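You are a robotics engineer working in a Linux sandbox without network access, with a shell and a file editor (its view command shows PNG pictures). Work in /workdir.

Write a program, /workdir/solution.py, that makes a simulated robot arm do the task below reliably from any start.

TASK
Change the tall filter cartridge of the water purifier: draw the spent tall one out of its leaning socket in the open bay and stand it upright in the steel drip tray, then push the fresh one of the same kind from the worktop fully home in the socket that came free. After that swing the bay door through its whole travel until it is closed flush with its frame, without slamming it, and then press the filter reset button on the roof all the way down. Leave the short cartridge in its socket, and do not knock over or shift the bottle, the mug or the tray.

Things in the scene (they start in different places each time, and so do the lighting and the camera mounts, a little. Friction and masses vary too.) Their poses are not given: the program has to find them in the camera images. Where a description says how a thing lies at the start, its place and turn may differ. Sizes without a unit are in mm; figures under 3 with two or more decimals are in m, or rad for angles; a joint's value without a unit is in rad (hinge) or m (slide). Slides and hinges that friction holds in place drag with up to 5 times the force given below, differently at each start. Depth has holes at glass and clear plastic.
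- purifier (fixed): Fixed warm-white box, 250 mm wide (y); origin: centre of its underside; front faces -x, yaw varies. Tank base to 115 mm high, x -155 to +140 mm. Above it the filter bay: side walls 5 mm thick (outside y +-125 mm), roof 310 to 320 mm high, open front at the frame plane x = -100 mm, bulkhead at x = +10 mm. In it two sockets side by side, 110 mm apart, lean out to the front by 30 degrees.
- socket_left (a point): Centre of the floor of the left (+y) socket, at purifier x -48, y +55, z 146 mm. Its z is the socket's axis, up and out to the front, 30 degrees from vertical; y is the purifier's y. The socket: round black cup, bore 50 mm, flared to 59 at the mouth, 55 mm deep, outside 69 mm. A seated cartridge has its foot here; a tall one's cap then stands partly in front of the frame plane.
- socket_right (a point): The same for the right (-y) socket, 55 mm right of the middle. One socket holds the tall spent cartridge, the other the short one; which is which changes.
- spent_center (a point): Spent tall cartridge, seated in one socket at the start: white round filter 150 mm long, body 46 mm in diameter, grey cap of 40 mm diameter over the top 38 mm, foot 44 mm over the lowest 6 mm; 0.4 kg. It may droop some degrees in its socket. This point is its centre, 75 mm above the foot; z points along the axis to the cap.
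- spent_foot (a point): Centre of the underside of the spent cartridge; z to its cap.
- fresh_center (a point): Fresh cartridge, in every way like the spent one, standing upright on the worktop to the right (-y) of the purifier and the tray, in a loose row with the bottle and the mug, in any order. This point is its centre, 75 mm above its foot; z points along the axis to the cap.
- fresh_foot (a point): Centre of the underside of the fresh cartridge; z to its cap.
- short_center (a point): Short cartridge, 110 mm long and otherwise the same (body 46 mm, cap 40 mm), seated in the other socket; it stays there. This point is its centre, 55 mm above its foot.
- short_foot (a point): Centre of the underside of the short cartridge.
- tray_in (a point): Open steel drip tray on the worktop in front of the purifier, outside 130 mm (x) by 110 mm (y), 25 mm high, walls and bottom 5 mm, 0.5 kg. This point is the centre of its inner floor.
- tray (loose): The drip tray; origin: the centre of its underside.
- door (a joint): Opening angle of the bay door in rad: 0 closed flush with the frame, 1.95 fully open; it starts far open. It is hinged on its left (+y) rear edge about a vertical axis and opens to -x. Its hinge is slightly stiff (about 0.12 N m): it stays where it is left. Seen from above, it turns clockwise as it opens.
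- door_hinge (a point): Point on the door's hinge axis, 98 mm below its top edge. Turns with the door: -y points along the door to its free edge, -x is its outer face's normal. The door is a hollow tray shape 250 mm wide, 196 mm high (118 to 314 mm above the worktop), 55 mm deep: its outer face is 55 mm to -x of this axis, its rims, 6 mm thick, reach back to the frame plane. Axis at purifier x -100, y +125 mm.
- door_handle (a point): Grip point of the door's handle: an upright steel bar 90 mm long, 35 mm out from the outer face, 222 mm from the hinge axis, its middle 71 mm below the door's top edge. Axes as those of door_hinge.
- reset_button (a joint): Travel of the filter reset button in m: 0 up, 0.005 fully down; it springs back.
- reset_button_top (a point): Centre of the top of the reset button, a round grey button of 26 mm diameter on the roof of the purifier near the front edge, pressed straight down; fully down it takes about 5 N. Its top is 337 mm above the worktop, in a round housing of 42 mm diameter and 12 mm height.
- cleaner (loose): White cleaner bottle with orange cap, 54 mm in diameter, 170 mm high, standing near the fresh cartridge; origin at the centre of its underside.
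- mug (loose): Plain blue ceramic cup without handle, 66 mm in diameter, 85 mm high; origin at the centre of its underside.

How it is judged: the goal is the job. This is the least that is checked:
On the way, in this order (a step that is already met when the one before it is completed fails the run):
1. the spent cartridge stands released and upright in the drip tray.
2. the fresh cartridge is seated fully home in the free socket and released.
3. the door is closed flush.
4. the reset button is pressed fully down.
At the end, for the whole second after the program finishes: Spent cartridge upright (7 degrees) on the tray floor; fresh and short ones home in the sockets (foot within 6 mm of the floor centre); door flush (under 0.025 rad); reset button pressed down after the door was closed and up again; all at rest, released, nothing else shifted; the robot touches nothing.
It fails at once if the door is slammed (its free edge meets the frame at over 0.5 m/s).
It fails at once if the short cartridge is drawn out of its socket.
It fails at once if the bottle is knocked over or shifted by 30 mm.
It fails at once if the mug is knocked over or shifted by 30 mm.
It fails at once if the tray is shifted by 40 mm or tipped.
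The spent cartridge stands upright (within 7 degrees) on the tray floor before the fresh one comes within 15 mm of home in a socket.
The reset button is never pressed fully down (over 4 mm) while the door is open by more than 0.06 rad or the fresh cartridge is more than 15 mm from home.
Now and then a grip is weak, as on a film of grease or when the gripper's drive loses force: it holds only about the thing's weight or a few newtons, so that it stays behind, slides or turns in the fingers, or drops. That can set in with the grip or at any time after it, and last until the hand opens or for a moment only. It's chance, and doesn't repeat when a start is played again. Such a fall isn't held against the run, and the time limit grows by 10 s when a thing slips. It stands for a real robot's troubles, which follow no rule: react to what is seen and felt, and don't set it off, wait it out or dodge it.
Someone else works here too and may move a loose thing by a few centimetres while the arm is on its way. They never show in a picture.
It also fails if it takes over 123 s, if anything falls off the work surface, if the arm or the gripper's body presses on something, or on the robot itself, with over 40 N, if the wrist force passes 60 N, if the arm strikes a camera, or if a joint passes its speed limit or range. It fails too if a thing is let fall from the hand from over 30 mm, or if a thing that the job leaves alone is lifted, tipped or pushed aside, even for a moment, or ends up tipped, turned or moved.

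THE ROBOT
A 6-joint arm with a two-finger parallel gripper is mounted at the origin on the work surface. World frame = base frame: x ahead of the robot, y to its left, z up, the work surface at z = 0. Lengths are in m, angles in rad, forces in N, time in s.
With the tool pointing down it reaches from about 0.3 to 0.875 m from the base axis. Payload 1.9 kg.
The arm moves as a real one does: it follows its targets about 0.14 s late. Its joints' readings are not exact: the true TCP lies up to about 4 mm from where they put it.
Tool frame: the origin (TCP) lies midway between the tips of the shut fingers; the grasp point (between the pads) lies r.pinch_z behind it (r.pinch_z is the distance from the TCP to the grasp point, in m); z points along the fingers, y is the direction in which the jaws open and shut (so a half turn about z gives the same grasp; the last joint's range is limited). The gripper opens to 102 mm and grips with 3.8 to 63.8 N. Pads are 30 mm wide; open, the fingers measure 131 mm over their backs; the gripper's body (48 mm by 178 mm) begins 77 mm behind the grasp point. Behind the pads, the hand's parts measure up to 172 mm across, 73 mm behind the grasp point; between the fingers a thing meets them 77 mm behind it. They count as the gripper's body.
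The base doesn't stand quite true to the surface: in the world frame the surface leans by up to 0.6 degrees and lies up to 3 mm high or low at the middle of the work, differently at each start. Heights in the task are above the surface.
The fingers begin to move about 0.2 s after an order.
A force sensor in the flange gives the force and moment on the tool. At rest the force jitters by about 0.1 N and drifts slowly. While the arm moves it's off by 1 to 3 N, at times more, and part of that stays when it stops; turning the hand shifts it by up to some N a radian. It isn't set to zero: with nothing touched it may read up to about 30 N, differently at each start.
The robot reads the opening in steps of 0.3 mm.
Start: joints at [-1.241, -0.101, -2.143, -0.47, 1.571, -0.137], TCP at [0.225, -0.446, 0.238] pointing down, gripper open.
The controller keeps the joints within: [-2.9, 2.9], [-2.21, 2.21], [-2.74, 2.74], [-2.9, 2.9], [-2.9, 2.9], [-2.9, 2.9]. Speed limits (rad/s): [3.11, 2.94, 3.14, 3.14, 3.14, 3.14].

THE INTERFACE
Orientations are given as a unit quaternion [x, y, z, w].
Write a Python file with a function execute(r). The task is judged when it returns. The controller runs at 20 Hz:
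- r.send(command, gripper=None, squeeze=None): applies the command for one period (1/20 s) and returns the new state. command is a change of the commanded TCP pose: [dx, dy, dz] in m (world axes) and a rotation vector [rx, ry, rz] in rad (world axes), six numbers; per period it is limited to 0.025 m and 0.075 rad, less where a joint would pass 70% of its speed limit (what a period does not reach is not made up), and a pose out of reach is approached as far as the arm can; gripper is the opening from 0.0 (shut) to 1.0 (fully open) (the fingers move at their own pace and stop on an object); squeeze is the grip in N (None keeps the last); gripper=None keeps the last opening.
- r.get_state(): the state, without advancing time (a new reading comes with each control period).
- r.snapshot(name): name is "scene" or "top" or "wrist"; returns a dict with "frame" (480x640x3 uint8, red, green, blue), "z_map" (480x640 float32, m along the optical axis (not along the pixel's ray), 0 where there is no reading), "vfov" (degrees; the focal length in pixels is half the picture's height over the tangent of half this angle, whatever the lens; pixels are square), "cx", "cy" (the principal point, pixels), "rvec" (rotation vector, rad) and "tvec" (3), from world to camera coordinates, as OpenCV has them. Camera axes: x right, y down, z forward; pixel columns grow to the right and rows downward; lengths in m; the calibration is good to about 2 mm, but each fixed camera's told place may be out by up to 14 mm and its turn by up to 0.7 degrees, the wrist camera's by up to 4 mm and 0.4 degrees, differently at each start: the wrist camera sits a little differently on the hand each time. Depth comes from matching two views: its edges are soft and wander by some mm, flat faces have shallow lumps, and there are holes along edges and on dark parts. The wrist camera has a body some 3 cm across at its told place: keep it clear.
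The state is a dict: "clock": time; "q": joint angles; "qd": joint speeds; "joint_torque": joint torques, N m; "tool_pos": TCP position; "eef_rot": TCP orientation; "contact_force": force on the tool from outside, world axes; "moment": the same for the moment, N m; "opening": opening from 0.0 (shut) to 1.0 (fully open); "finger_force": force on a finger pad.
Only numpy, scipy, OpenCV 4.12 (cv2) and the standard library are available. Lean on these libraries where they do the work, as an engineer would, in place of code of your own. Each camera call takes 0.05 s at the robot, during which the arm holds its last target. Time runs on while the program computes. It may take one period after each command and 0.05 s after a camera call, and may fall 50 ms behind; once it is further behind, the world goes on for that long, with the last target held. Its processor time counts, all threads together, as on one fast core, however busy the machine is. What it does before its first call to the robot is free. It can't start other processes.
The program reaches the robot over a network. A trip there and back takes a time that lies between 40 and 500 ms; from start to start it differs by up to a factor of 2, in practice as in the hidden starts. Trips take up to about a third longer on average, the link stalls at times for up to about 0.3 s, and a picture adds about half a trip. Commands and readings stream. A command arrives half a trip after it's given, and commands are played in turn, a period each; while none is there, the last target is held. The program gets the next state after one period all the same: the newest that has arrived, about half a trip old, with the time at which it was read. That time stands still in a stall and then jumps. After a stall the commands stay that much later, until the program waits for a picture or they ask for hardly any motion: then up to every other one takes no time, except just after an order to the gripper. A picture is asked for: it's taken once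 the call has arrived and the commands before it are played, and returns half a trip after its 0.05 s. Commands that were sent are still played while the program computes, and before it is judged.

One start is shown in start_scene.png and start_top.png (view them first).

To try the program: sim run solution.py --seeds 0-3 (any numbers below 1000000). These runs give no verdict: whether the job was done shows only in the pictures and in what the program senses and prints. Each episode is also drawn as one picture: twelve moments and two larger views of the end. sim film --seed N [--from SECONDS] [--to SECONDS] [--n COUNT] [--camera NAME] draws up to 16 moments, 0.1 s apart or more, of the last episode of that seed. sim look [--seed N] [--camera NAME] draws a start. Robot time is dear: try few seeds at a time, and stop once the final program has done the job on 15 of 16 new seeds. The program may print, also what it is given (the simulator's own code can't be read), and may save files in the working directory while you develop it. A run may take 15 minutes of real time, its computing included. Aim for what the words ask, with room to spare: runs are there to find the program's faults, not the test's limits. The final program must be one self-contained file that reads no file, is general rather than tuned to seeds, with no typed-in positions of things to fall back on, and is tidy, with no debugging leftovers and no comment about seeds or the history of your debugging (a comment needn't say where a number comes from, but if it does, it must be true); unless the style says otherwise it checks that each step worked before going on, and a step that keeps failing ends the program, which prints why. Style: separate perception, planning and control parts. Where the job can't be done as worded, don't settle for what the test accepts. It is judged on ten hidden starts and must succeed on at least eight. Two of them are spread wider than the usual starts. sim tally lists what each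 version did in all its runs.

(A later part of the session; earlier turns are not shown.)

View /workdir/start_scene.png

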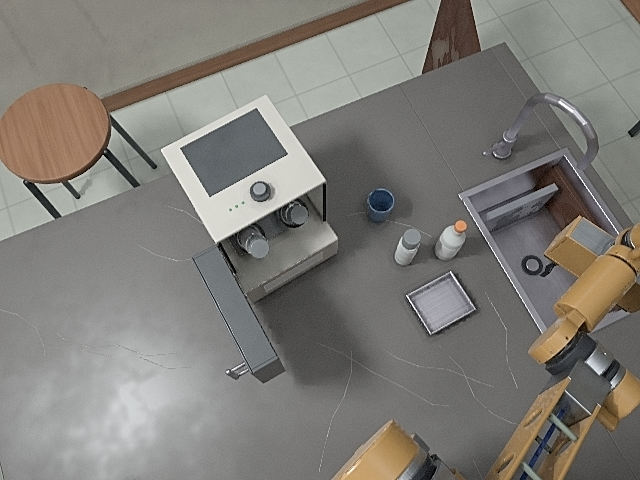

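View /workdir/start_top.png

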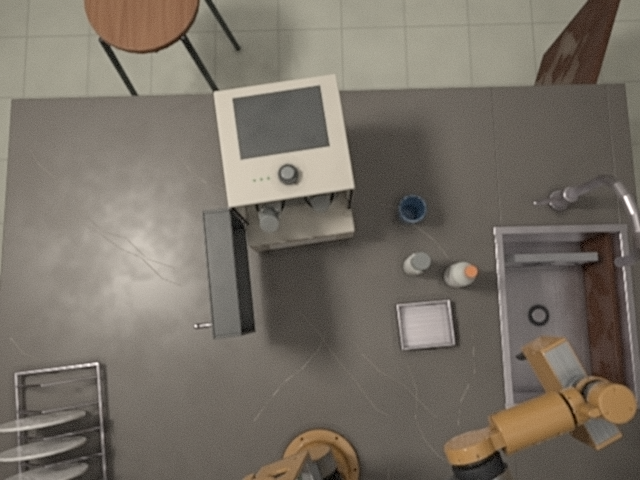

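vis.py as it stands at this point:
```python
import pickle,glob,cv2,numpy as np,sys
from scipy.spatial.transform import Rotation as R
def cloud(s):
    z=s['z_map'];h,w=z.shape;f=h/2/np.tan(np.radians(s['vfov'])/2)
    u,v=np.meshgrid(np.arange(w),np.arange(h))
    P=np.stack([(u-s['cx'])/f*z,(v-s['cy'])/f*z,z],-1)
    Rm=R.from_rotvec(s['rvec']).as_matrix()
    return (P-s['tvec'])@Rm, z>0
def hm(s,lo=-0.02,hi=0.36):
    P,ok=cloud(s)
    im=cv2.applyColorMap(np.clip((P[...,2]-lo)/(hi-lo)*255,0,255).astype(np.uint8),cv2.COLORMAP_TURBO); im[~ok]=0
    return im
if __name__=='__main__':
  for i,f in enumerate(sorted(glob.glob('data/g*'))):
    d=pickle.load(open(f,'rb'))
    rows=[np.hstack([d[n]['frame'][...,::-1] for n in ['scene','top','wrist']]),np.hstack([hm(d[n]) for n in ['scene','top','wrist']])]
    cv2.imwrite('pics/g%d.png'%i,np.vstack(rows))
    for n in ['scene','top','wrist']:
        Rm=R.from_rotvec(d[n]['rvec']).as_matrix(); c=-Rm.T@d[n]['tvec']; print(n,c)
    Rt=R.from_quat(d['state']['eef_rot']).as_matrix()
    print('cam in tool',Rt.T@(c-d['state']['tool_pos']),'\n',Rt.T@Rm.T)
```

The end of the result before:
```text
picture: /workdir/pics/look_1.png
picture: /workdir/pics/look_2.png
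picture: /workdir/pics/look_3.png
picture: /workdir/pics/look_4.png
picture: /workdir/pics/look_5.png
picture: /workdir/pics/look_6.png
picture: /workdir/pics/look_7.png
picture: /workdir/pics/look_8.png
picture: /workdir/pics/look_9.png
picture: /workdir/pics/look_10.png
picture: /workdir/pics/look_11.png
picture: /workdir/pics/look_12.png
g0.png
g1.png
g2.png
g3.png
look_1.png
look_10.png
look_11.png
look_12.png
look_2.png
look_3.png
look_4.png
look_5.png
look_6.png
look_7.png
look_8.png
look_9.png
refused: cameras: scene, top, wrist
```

```bash
cd /workdir; python3 -c "
import cv2,numpy as np
I=[cv2.imread('pics/look_%d.png'%i) for i in range(1,13)]
print(I[0].shape)
I=[cv2.resize(i,(640,480))[30:430,120:600] for i in I]
cv2.imwrite('pics/m.png',np.vstack([np.hstack(I[k:k+4]) for k in (0,4,8)]))"
```

View /workdir/pics/m.png

```text
(480, 640, 3)
```

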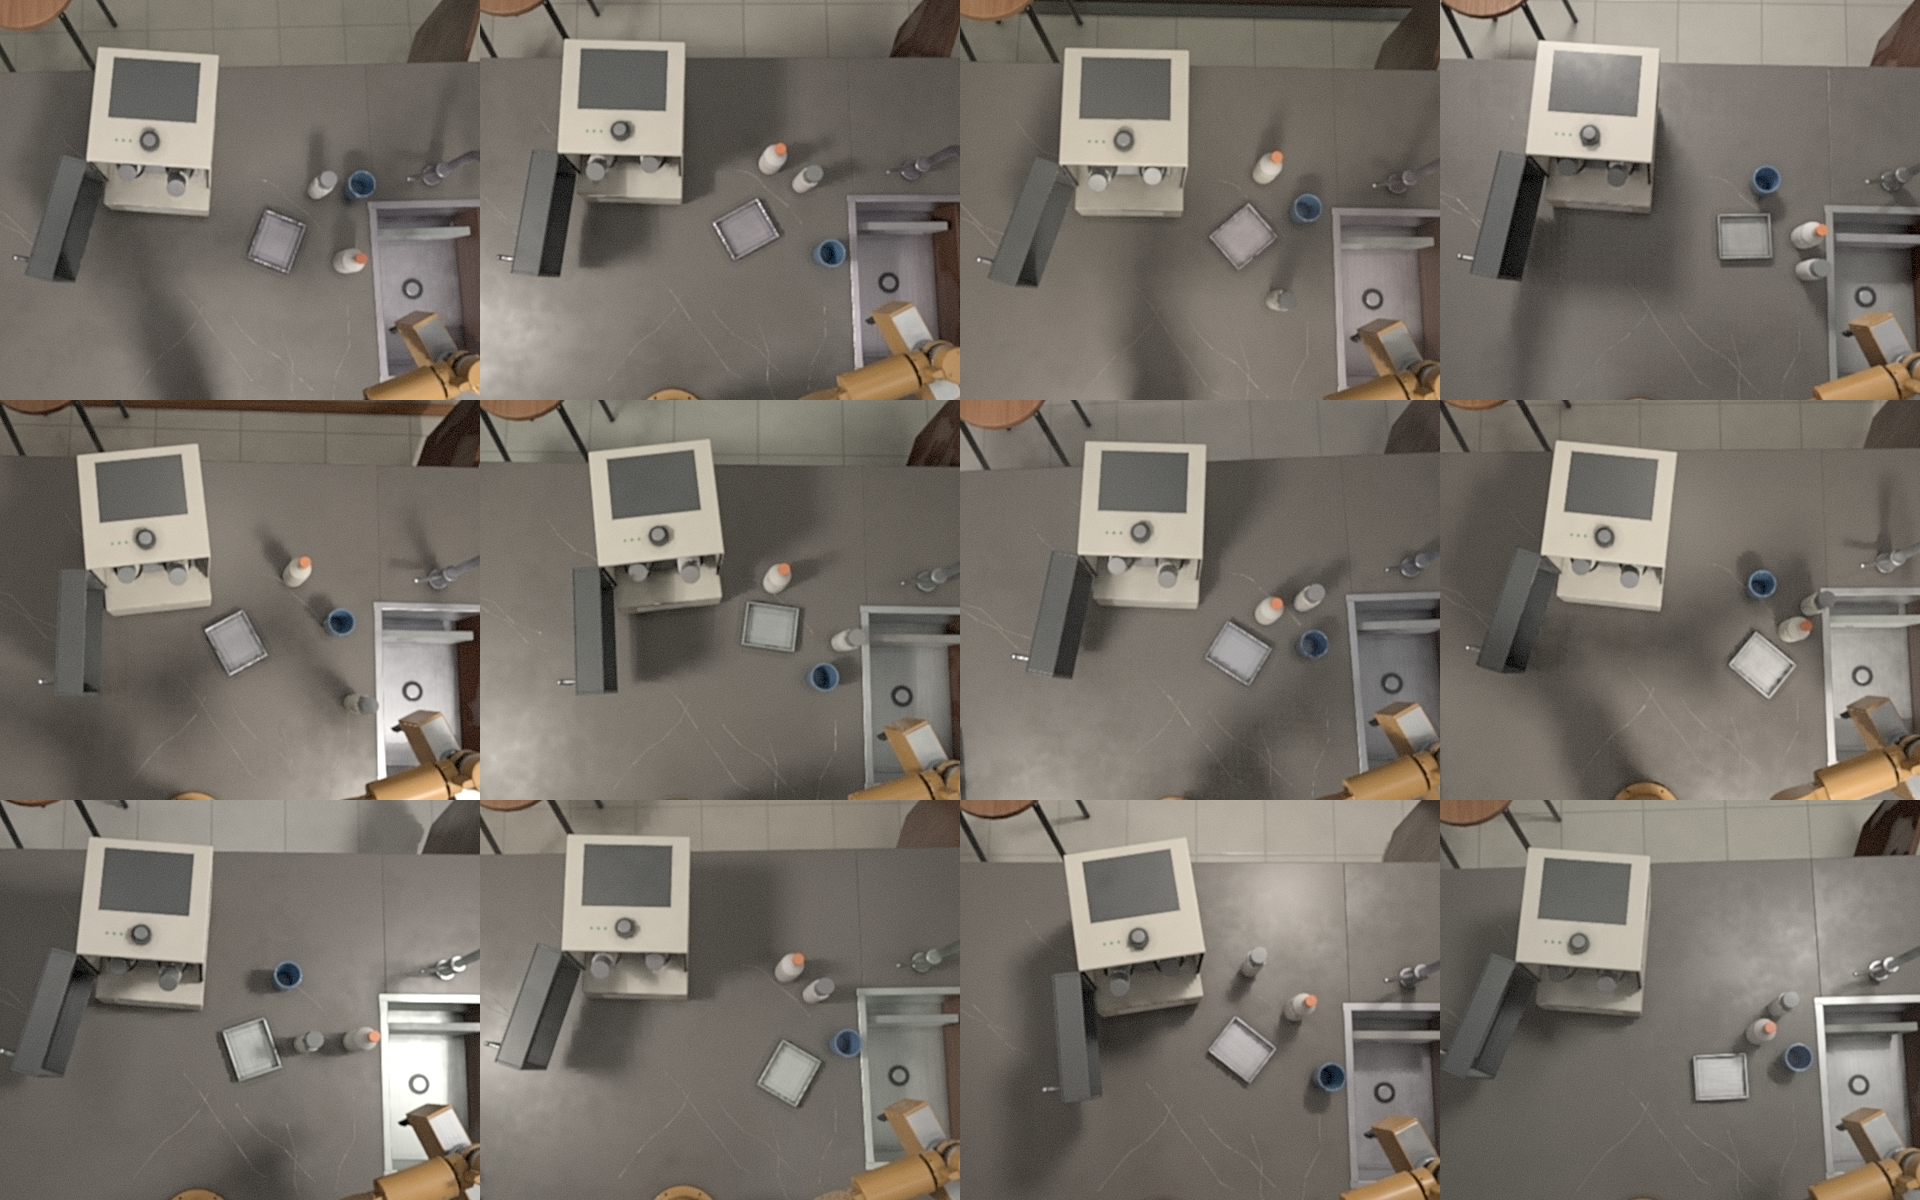

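```bash
cd /workdir; cat > ortho.py <<'E'
from vis import *
out=[]
for i,f in enumerate(sorted(glob.glob('data/g*'))):
    d=pickle.load(open(f,'rb')); row=[]
    for n in ['scene','top']:
        P,ok=cloud(d[n]); P=P[ok]; o=np.argsort(P[:,2]); P=P[o]
        u=((0.4-P[:,1])/0.002).astype(int); v=((0.9-P[:,0])/0.002).astype(int)
        k=(u>=0)&(u<479)&(v>=0)&(v<399)
        H=np.full((400,480),-1.)
        for a in (0,1):
          for b in (0,1): np.maximum.at(H,(v[k]+a,u[k]+b),P[k,2])
        im=cv2.applyColorMap(np.clip((H+.03)/.39*255,0,255).astype(np.uint8),cv2.COLORMAP_TURBO); im[H<-.5]=0
        im[::50]=200; im[:,::50]=200
        row.append(im)
    out.append(np.vstack(row))
cv2.imwrite('pics/o.png',np.hstack(out))
E
python3 ortho.py
```

View /workdir/pics/o.png

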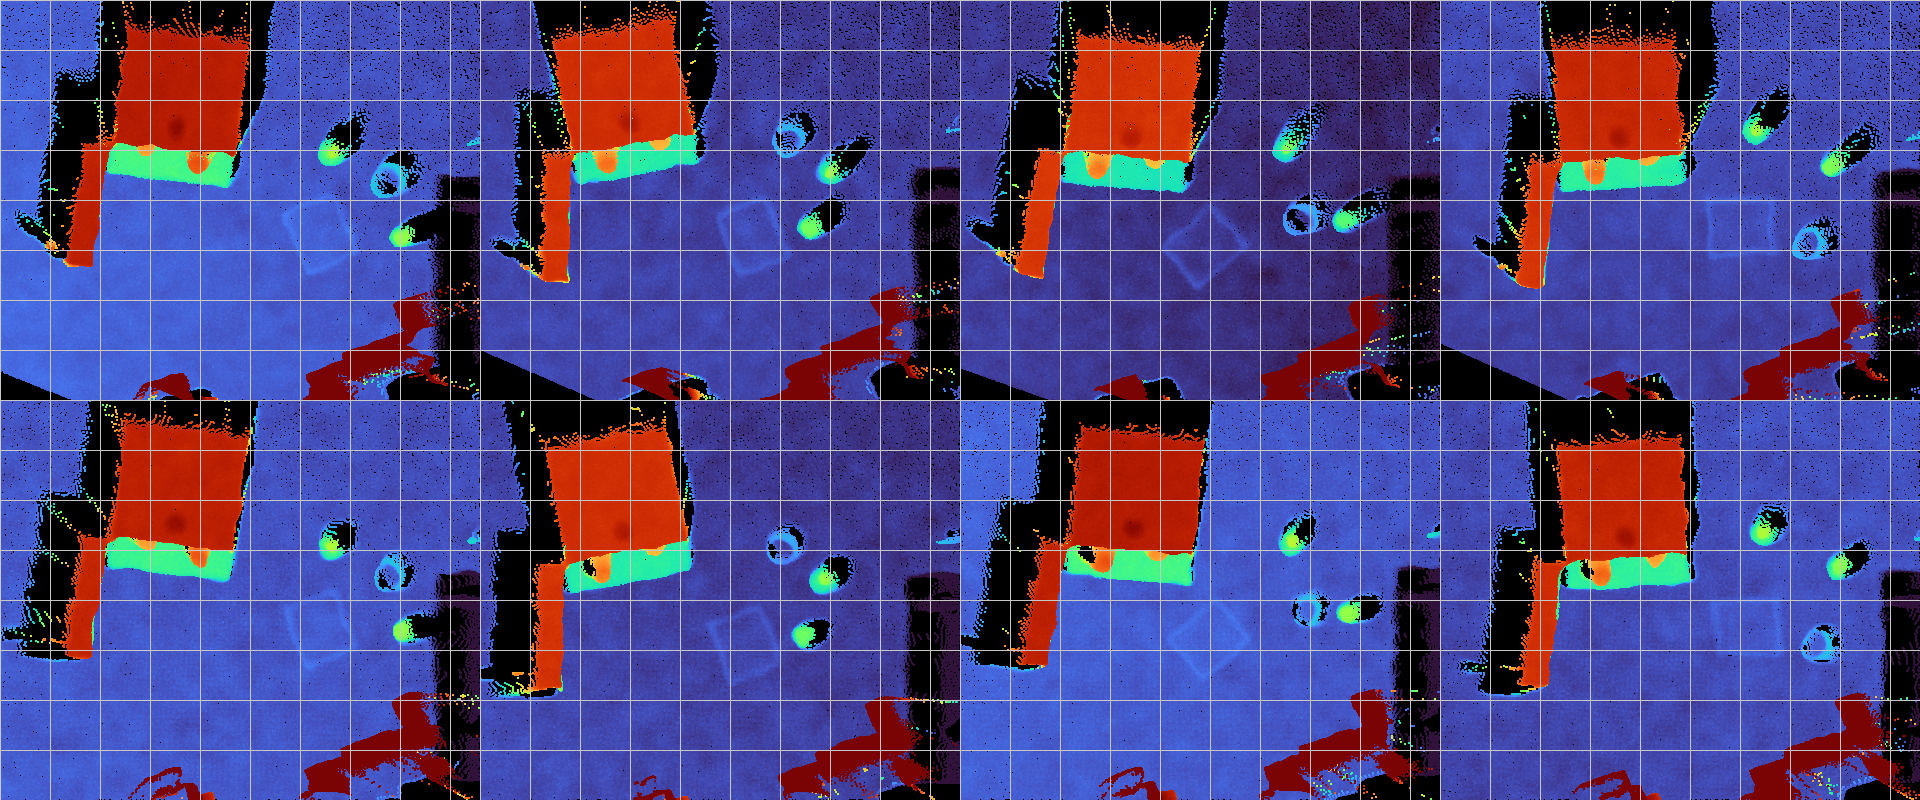

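```bash
cd /workdir; cat > explore.py <<'E'
import numpy as np, pickle, os
from scipy.spatial.transform import Rotation as R
def ori(yaw,tilt,spin=0):
    return R.from_euler('z',yaw)*R.from_euler('y',-tilt)*R.from_euler('x',np.pi)*R.from_euler('z',spin)
def execute(r):
    s=r.get_state(); S=dict(p=s['tool_pos'].copy(),R=R.from_quat(s['eef_rot'])); log=[]; pics=[]
    def send(c,**k):
        s=r.send(c,**k); log.append((s,S['p'].copy(),S['R'].as_quat()))
    def move(p,Q,T,**k):
        p=np.array(p); n=int(T*20); d=p-S['p']; w=(Q*S['R'].inv()).as_rotvec()
        u=np.linspace(0,1,n+1); u=u*u*(3-2*u)
        for a in np.diff(u):
            S['p']=S['p']+a*d; S['R']=R.from_rotvec(a*w)*S['R']; send(np.r_[a*d,a*w],**k)
    def shot(n=8):
        for i in range(n): send(np.zeros(6))
        p=r.snapshot('wrist'); p['state']=r.get_state(); pics.append(p)
    shot(1)
    move([0.26,-0.40,0.36],S['R'],1)
    move([0.40,-0.22,0.36],ori(-0.5,0.35),1.5); shot()
    move([0.42,-0.22,0.25],ori(-0.5,0.0),1.2); shot()
    move([0.42,-0.15,0.40],ori(-0.2,0.3),1.2)
    move([0.45,0.06,0.42],ori(-0.1,0.52),1.5); shot()
    move([0.52,0.04,0.34],ori(-0.1,0.52),1.0); shot()
    move([0.48,0.03,0.31],ori(-0.1,0.8),1.0); shot()
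    move([0.45,0.06,0.42],ori(-0.1,0.52,1.0),1.5,gripper=0.4); shot()
    move([0.60,0.06,0.42],ori(0,0,0),1.5,gripper=0.); shot()
    move([0.40,0.30,0.42],ori(0.3,0.1,-0.6),1.5); shot()
    pickle.dump((log,pics),open('data/e%d.pkl'%len([f for f in os.listdir('data') if f[0]=='e']),'wb'))
E
sim run explore.py --seeds 0; cat > v2.py <<'E'
from vis import *
log,pics=pickle.load(open(sys.argv[1],'rb'))
cv2.imwrite('pics/a.png',np.vstack([np.hstack([p['frame'][...,::-1] for p in pics[k:k+3]]) for k in (0,3,6)]))
cv2.imwrite('pics/b.png',np.vstack([np.hstack([hm(p) for p in pics[k:k+3]]) for k in (0,3,6)]))
for s,p,q in log[::3]: print('%.2f'%s['clock'],np.round(s['q'],2),np.round((s['tool_pos']-p)*1e3,1),np.round(s['contact_force'],1),round(s['opening'],3))
E
python3 v2.py data/e0.pkl; ls pics
```

View /workdir/pics/a.png

View /workdir/pics/b.png

```text
seed 0: ran (21.69 s)
  peaks (forces smoothed over 0.04 s; joint_speed as a share of its limit): {'wrist_N': 0.79, 'joint_speed': 0.41}
seed 0 drawn, picture: /workdir/pics/film_5_0.png
1 run
0.00 [-1.24 -0.1  -2.14 -0.47  1.57 -0.14] [0. 0. 0.] [  6.3  11.8 -19.7] 0.999
0.53 [-1.24 -0.1  -2.14 -0.47  1.57 -0.14] [-2.1 -2.8 -7.4] [  6.3  11.7 -19.8] 0.999
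0.68 [-1.24 -0.1  -2.14 -0.47  1.57 -0.14] [ -7.5 -10.  -26.3] [  6.3  11.8 -19.5] 0.999
0.83 [-1.24 -0.1  -2.14 -0.46  1.57 -0.14] [-14.8 -19.2 -50.3] [  5.7  11.7 -19.6] 0.999
0.95 [-1.23 -0.12 -2.13 -0.44  1.57 -0.13] [-20.8 -26.6 -70.8] [  5.6  10.8 -21. ] 0.999
1.14 [-1.21 -0.17 -2.09 -0.36  1.57 -0.11] [-19.9 -26.5 -68.3] [  6.2  12.2 -20.6] 0.999
1.27 [-1.19 -0.21 -2.06 -0.28  1.57 -0.09] [-17.6 -23.8 -60.2] [  5.6  11.7 -19.7] 0.999
1.43 [-1.17 -0.24 -2.01 -0.2   1.57 -0.07] [-10.8 -15.2 -35.2] [  6.3  11.3 -20. ] 0.999
1.59 [-1.15 -0.27 -1.96 -0.13  1.57 -0.05] [-10.5 -14.7 -12. ] [  6.   12.8 -19.4] 0.999
1.71 [-1.14 -0.27 -1.94 -0.1   1.57 -0.04] [-20.  -26.9  -1.8] [  6.2  12.1 -19.6] 0.999
1.89 [-1.13 -0.28 -1.94 -0.09  1.57 -0.04] [-34.3 -44.3  -0.2] [  6.5  11.7 -20.2] 0.999
2.01 [-1.12 -0.3  -1.95 -0.1   1.58 -0.04] [-49.6 -63.5  -0.6] [  5.4  11.3 -20.2] 0.999
2.19 [-1.08 -0.34 -2.01 -0.14  1.59 -0.07] [-56.  -72.1  -0.2] [  4.4  11.4 -20.2] 0.999
2.34 [-1.03 -0.39 -2.06 -0.2   1.6  -0.09] [-59.1 -76.2   0.3] [  4.8  12.3 -21.1] 0.999
2.49 [-0.97 -0.44 -2.12 -0.26  1.61 -0.11] [-57.4 -74.    0.5] [  2.6  11.4 -22. ] 0.999
2.62 [-0.91 -0.48 -2.18 -0.32  1.62 -0.13] [-53.1 -68.3   0.7] [  2.9  11.1 -21.6] 0.999
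2.78 [-0.84 -0.51 -2.23 -0.39  1.63 -0.15] [-40.4 -51.8   0.7] [  3.2  11.7 -23.4] 0.999
2.94 [-0.77 -0.53 -2.28 -0.47  1.63 -0.16] [-23.4 -29.7   0.6] [  2.6  12.  -21.9] 0.999
3.08 [-0.72 -0.54 -2.31 -0.52  1.63 -0.17] [-10.4 -12.6   0.4] [  1.6  11.9 -22.2] 0.999
3.23 [-0.69 -0.54 -2.32 -0.56  1.64 -0.17] [-2.2 -2.   0.3] [  1.1  10.7 -22.9] 0.999
3.86 [-0.69 -0.53 -2.33 -0.57  1.63 -0.18] [-0.4 -0.3  2.4] [ -0.1  10.6 -22.6] 0.999
3.99 [-0.69 -0.53 -2.33 -0.57  1.63 -0.18] [-2.3 -0.3 12.5] [ -0.   11.1 -22.7] 0.999
4.14 [-0.69 -0.53 -2.33 -0.57  1.63 -0.18] [-5.2 -0.4 28.3] [ -0.2  10.5 -22.6] 0.999
4.30 [-0.68 -0.52 -2.32 -0.56  1.63 -0.17] [-7.9 -0.4 42.1] [  0.8  10.7 -22.4] 0.999
4.44 [-0.68 -0.49 -2.31 -0.55  1.62 -0.17] [-9.4 -0.3 51.8] [  0.6  10.6 -21.8] 0.999
4.60 [-0.67 -0.44 -2.29 -0.52  1.61 -0.16] [-9.4 -0.2 52.7] [  0.6  11.5 -21.3] 0.999
4.75 [-0.65 -0.38 -2.27 -0.5   1.6  -0.15] [-8.4 -0.1 47. ] [ -0.1   9.9 -20.8] 0.999
4.87 [-0.65 -0.33 -2.25 -0.48  1.59 -0.15] [-7.1 -0.  39.4] [  0.   10.5 -20.6] 0.999
5.05 [-0.64 -0.27 -2.22 -0.45  1.58 -0.14] [-3.7  0.  20.1] [  0.   10.9 -20.2] 0.999
5.20 [-0.63 -0.22 -2.2  -0.43  1.57 -0.13] [-1.3  0.1  6.5] [ -0.2  10.4 -20.6] 0.999
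5.35 [-0.63 -0.2  -2.19 -0.42  1.57 -0.13] [-0.2  0.1  0.1] [  0.2  11.8 -19.8] 0.999
5.92 [-0.63 -0.2  -2.19 -0.42  1.57 -0.13] [ 0.  -3.2 -6.1] [  0.1  11.4 -19.9] 0.999
6.09 [-0.63 -0.2  -2.19 -0.42  1.57 -0.13] [  0.1 -11.1 -23. ] [  0.   11.2 -19.9] 0.999
6.23 [-0.63 -0.2  -2.19 -0.42  1.57 -0.13] [  0.1 -21.9 -45.8] [ -0.3  10.5 -20.4] 0.999
6.38 [-0.62 -0.22 -2.19 -0.41  1.58 -0.14] [  0.2 -31.1 -66. ] [  0.7  10.7 -21.2] 0.999
6.53 [-0.61 -0.28 -2.2  -0.4   1.59 -0.17] [  0.2 -34.9 -73.8] [ -1.4   9.7 -20.8] 0.999
6.67 [-0.6  -0.35 -2.21 -0.39  1.6  -0.2 ] [  0.3 -35.3 -74. ] [ -1.   10.5 -20.7] 0.999
6.82 [-0.59 -0.41 -2.21 -0.37  1.62 -0.24] [  0.3 -31.1 -64.8] [ -0.9   9.8 -21.7] 0.999
6.98 [-0.57 -0.49 -2.2  -0.35  1.64 -0.28] [ -0.2 -19.8 -42.1] [ -1.7  10.2 -21.7] 0.999
7.10 [-0.56 -0.52 -2.2  -0.34  1.65 -0.3 ] [ -1.  -17.7 -24.9] [ -1.9  10.5 -21.1] 0.999
7.27 [-0.56 -0.56 -2.19 -0.33  1.67 -0.33] [ -3.2 -25.5  -9.4] [ -2.4  10.3 -22.1] 0.999
7.43 [-0.55 -0.57 -2.19 -0.33  1.67 -0.34] [ -6.3 -45.4  -4.6] [ -1.9   8.8 -22.8] 0.999
7.58 [-0.54 -0.58 -2.19 -0.34  1.67 -0.32] [ -9.4 -66.8  -7. ] [ -1.2   8.8 -23. ] 0.999
7.72 [-0.5  -0.6  -2.21 -0.35  1.67 -0.3 ] [-11.7 -83.2  -8.4] [ -1.9   9.2 -23. ] 0.999
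7.88 [-0.44 -0.62 -2.24 -0.38  1.66 -0.25] [-12.6 -89.4  -8.4] [ -1.9   9.6 -22.1] 0.999
8.03 [-0.37 -0.65 -2.27 -0.42  1.65 -0.19] [-12.4 -87.8  -8. ] [ -1.9   8.3 -23.3] 0.999
8.18 [-0.29 -0.66 -2.29 -0.47  1.63 -0.13] [-11.6 -82.   -7.4] [ -2.9   9.3 -23. ] 0.999
8.33 [-0.2  -0.66 -2.31 -0.53  1.6  -0.06] [ -9.4 -65.2  -5.7] [ -1.7   7.  -22.5] 0.999
8.47 [-0.12 -0.65 -2.33 -0.58  1.57 -0.  ] [ -6.7 -44.2  -3.3] [ -2.4   8.3 -23.2] 0.999
8.59 [-0.07 -0.64 -2.33 -0.61  1.55  0.04] [ -4.2 -25.4  -1.8] [ -2.    8.6 -24.6] 0.999
8.77 [-0.01 -0.63 -2.34 -0.65  1.53  0.08] [-1.5 -5.6 -0.3] [ -1.    8.8 -24.3] 0.999
9.40 [ 0.01 -0.62 -2.34 -0.67  1.52  0.1 ] [-0.5 -0.2  0.8] [ -2.1   8.1 -23.8] 0.999
9.55 [ 0.01 -0.62 -2.34 -0.67  1.52  0.1 ] [-7.2  1.8  8.4] [ -2.3   8.2 -23.7] 0.999
9.70 [ 0.01 -0.62 -2.34 -0.67  1.52  0.1 ] [-19.6   5.3  22.7] [ -2.3   8.  -23.7] 0.999
9.82 [ 0.01 -0.62 -2.34 -0.67  1.52  0.1 ] [-34.1   9.7  39.9] [ -2.1   8.4 -23.4] 0.999
9.99 [ 0.   -0.58 -2.35 -0.72  1.52  0.09] [-41.5  12.   48.9] [ -3.3   9.4 -24. ] 0.999
10.13 [-0.01 -0.53 -2.36 -0.79  1.52  0.08] [-42.1  12.1  49. ] [ -1.1   9.2 -24.6] 0.999
10.30 [-0.02 -0.44 -2.38 -0.88  1.53  0.07] [-32.2   9.2  36.8] [ -1.7   8.4 -23. ] 0.999
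10.43 [-0.03 -0.37 -2.38 -0.96  1.53  0.06] [-20.2   5.7  22.3] [ -1.5   8.9 -23.5] 0.999
10.60 [-0.04 -0.29 -2.38 -1.03  1.54  0.06] [-6.6  1.5  5. ] [ -1.2   8.3 -23.4] 0.999
10.72 [-0.04 -0.26 -2.38 -1.06  1.54  0.05] [-2.   0.1 -1.9] [ -1.8   8.4 -22.9] 0.999
11.38 [-0.04 -0.26 -2.38 -1.07  1.54  0.05] [2.4 0.5 2.4] [ -2.4   8.8 -24.4] 0.999
11.50 [-0.04 -0.26 -2.38 -1.07  1.54  0.05] [8.6 2.1 6.8] [ -2.3   9.  -24.8] 0.999
11.68 [-0.04 -0.26 -2.38 -1.08  1.54  0.05] [17.3  4.  14.2] [ -1.5   8.6 -23.4] 0.999
11.83 [-0.04 -0.26 -2.41 -1.14  1.54  0.05] [22.6  5.4 18.3] [ -1.4   8.4 -24.3] 0.999
11.93 [-0.05 -0.25 -2.45 -1.21  1.54  0.05] [26.3  6.3 21. ] [  0.2   8.4 -23.8] 0.999
12.12 [-0.05 -0.22 -2.54 -1.4   1.54  0.04] [21.4  5.  17.4] [ -0.4   8.6 -24.3] 0.999
12.28 [-0.06 -0.16 -2.61 -1.6   1.54  0.03] [12.9  2.9 10.4] [ -0.9   8.8 -25.1] 0.999
12.43 [-0.06 -0.09 -2.65 -1.75  1.55  0.03] [6.  1.1 3.8] [ -0.5   9.  -26. ] 0.999
12.53 [-0.07 -0.05 -2.67 -1.83  1.55  0.02] [2.4 0.2 0.4] [ -0.2   9.7 -25.2] 0.999
13.18 [-0.07 -0.03 -2.68 -1.88  1.55  0.02] [ 0.5 -0.6 -0.7] [  0.4   8.6 -25.5] 0.999
13.36 [-0.07 -0.03 -2.68 -1.88  1.55  0.02] [ 2.3 -2.4 -7.6] [  0.1   8.6 -25.3] 0.999
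13.52 [-0.07 -0.03 -2.68 -1.88  1.55  0.03] [  5.2  -5.5 -19.2] [ -0.4   9.4 -24.9] 0.999
13.67 [-0.07 -0.06 -2.68 -1.84  1.54  0.05] [  8.   -9.  -31.9] [  0.1   8.7 -25.4] 0.816
13.82 [-0.05 -0.12 -2.67 -1.75  1.53  0.12] [ 10.8 -11.6 -42.9] [ -0.3   8.3 -25.9] 0.447
13.97 [-0.04 -0.22 -2.66 -1.6   1.51  0.24] [ 12.4 -12.8 -46.9] [ -0.3   9.9 -23.6] 0.402
14.11 [-0.02 -0.33 -2.62 -1.43  1.49  0.37] [ 13.1 -13.2 -47.8] [  1.4  10.8 -23.3] 0.402
14.24 [-0.01 -0.42 -2.58 -1.26  1.48  0.51] [ 12.9 -12.8 -46.2] [  2.1  10.8 -23.4] 0.398
14.42 [ 0.01 -0.52 -2.51 -1.05  1.48  0.7 ] [ 10.3 -10.4 -36.4] [  3.8  11.7 -22.1] 0.398
14.56 [ 0.01 -0.57 -2.46 -0.91  1.48  0.83] [  7.7  -7.9 -26.8] [  4.5  11.6 -21.5] 0.398
14.72 [ 0.01 -0.6  -2.4  -0.79  1.49  0.96] [  3.9  -4.3 -13.4] [  5.2  11.5 -20.1] 0.398
14.86 [ 0.01 -0.61 -2.36 -0.71  1.51  1.04] [ 1.4 -1.7 -4.5] [  5.5  11.5 -20. ] 0.398
15.02 [ 0.01 -0.62 -2.34 -0.67  1.51  1.09] [-0.   0.1  0.2] [  5.9  11.8 -19.7] 0.398
15.62 [ 0.01 -0.62 -2.34 -0.67  1.52  1.1 ] [-4.2 -0.1  0.1] [  6.3  11.7 -19.5] 0.398
15.81 [ 0.01 -0.62 -2.34 -0.67  1.52  1.1 ] [-15.5  -0.1   0.1] [  6.2  11.2 -19.4] 0.398
15.93 [ 0.01 -0.62 -2.33 -0.66  1.52  1.09] [-31.6   0.1   0.3] [  6.1  12.6 -19.8] 0.398
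16.10 [-0.   -0.59 -2.3  -0.64  1.54  1.03] [-44.8   0.3   0.8] [  5.5  12.2 -19.5] 0.108
16.26 [-0.02 -0.53 -2.24 -0.59  1.57  0.91] [-53.3  -0.    0.5] [  4.   11.8 -20.2] 0.003
16.40 [-0.03 -0.46 -2.16 -0.52  1.6   0.78] [-58.8  -0.3   0.6] [  1.7  11.2 -19.9] 0.003
16.53 [-0.04 -0.37 -2.06 -0.44  1.62  0.64] [-60.5  -0.6   0.5] [  1.8  12.6 -19.4] 0.003
16.70 [-0.04 -0.28 -1.93 -0.34  1.63  0.49] [-56.5  -0.7  -0.2] [ -0.8  12.5 -20.5] 0.003
16.86 [-0.04 -0.18 -1.8  -0.23  1.63  0.33] [-46.7  -1.4   0.6] [ -0.6  10.1 -20. ] 0.003
17.00 [-0.03 -0.08 -1.67 -0.13  1.61  0.2 ] [-31.6  -1.5  -0.2] [ -2.4   9.3 -20.1] 0.003
17.16 [-0.03  0.01 -1.55 -0.04  1.59  0.09] [-14.1  -1.4  -1. ] [ -3.6   9.5 -19.6] 0.003
17.28 [-0.02  0.06 -1.48  0.02  1.58  0.03] [-4.5 -1.2 -1.5] [ -3.5   8.7 -19.9] 0.003
17.90 [-0.01  0.08 -1.44  0.05  1.57 -0.01] [ 0.5 -1.   0.6] [ -4.9   8.1 -20.7] 0.003
18.03 [-0.01  0.08 -1.44  0.05  1.57 -0.01] [  9.6 -11.8   0.6] [ -4.6   7.8 -20.5] 0.003
18.19 [-0.01  0.08 -1.44  0.05  1.57 -0.01] [ 27.5 -33.2   0.6] [ -4.8   7.5 -20.6] 0.003
18.34 [-0.01  0.07 -1.45  0.05  1.57 -0.02] [ 48.5 -58.5  -1. ] [ -3.7   6.4 -19.8] 0.003
18.49 [ 0.02  0.04 -1.49  0.04  1.57 -0.05] [ 65.  -78.3  -0.8] [ -4.    6.9 -19.9] 0.003
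18.65 [ 0.06 -0.01 -1.54  0.02  1.57 -0.09] [ 75.9 -91.1   0.5] [ -5.5   7.4 -20.9] 0.003
18.75 [ 0.09 -0.04 -1.58  0.01  1.57 -0.12] [  91.9 -110.3    0.8] [ -4.4   4.9 -19.3] 0.003
18.94 [ 0.17 -0.12 -1.66 -0.01  1.57 -0.19] [  83.7 -100.5    0.5] [ -5.    4.9 -20.5] 0.003
19.08 [ 0.25 -0.17 -1.71 -0.03  1.56 -0.25] [ 75.8 -91.    1.2] [ -6.7   3.3 -21.5] 0.003
19.23 [ 0.33 -0.22 -1.76 -0.04  1.56 -0.29] [ 59.  -71.    1.3] [ -7.9   2.5 -20.2] 0.003
19.39 [ 0.41 -0.25 -1.79 -0.05  1.56 -0.34] [ 34.2 -41.4   1.3] [ -6.2   0.8 -21.2] 0.003
19.52 [ 0.47 -0.27 -1.81 -0.06  1.55 -0.36] [ 15.8 -19.7   1.2] [ -6.2  -0.5 -20.8] 0.003
19.66 [ 0.5  -0.28 -1.82 -0.07  1.55 -0.38] [ 3.9 -5.4  1.1] [ -7.    0.8 -20.7] 0.003
a.png
b.png
film_5_0.png
g0.png
g1.png
g2.png
g3.png
look_1.png
look_10.png
look_11.png
look_12.png
look_2.png
look_3.png
look_4.png
look_5.png
look_6.png
look_7.png
look_8.png
look_9.png
m.png
o.png
```

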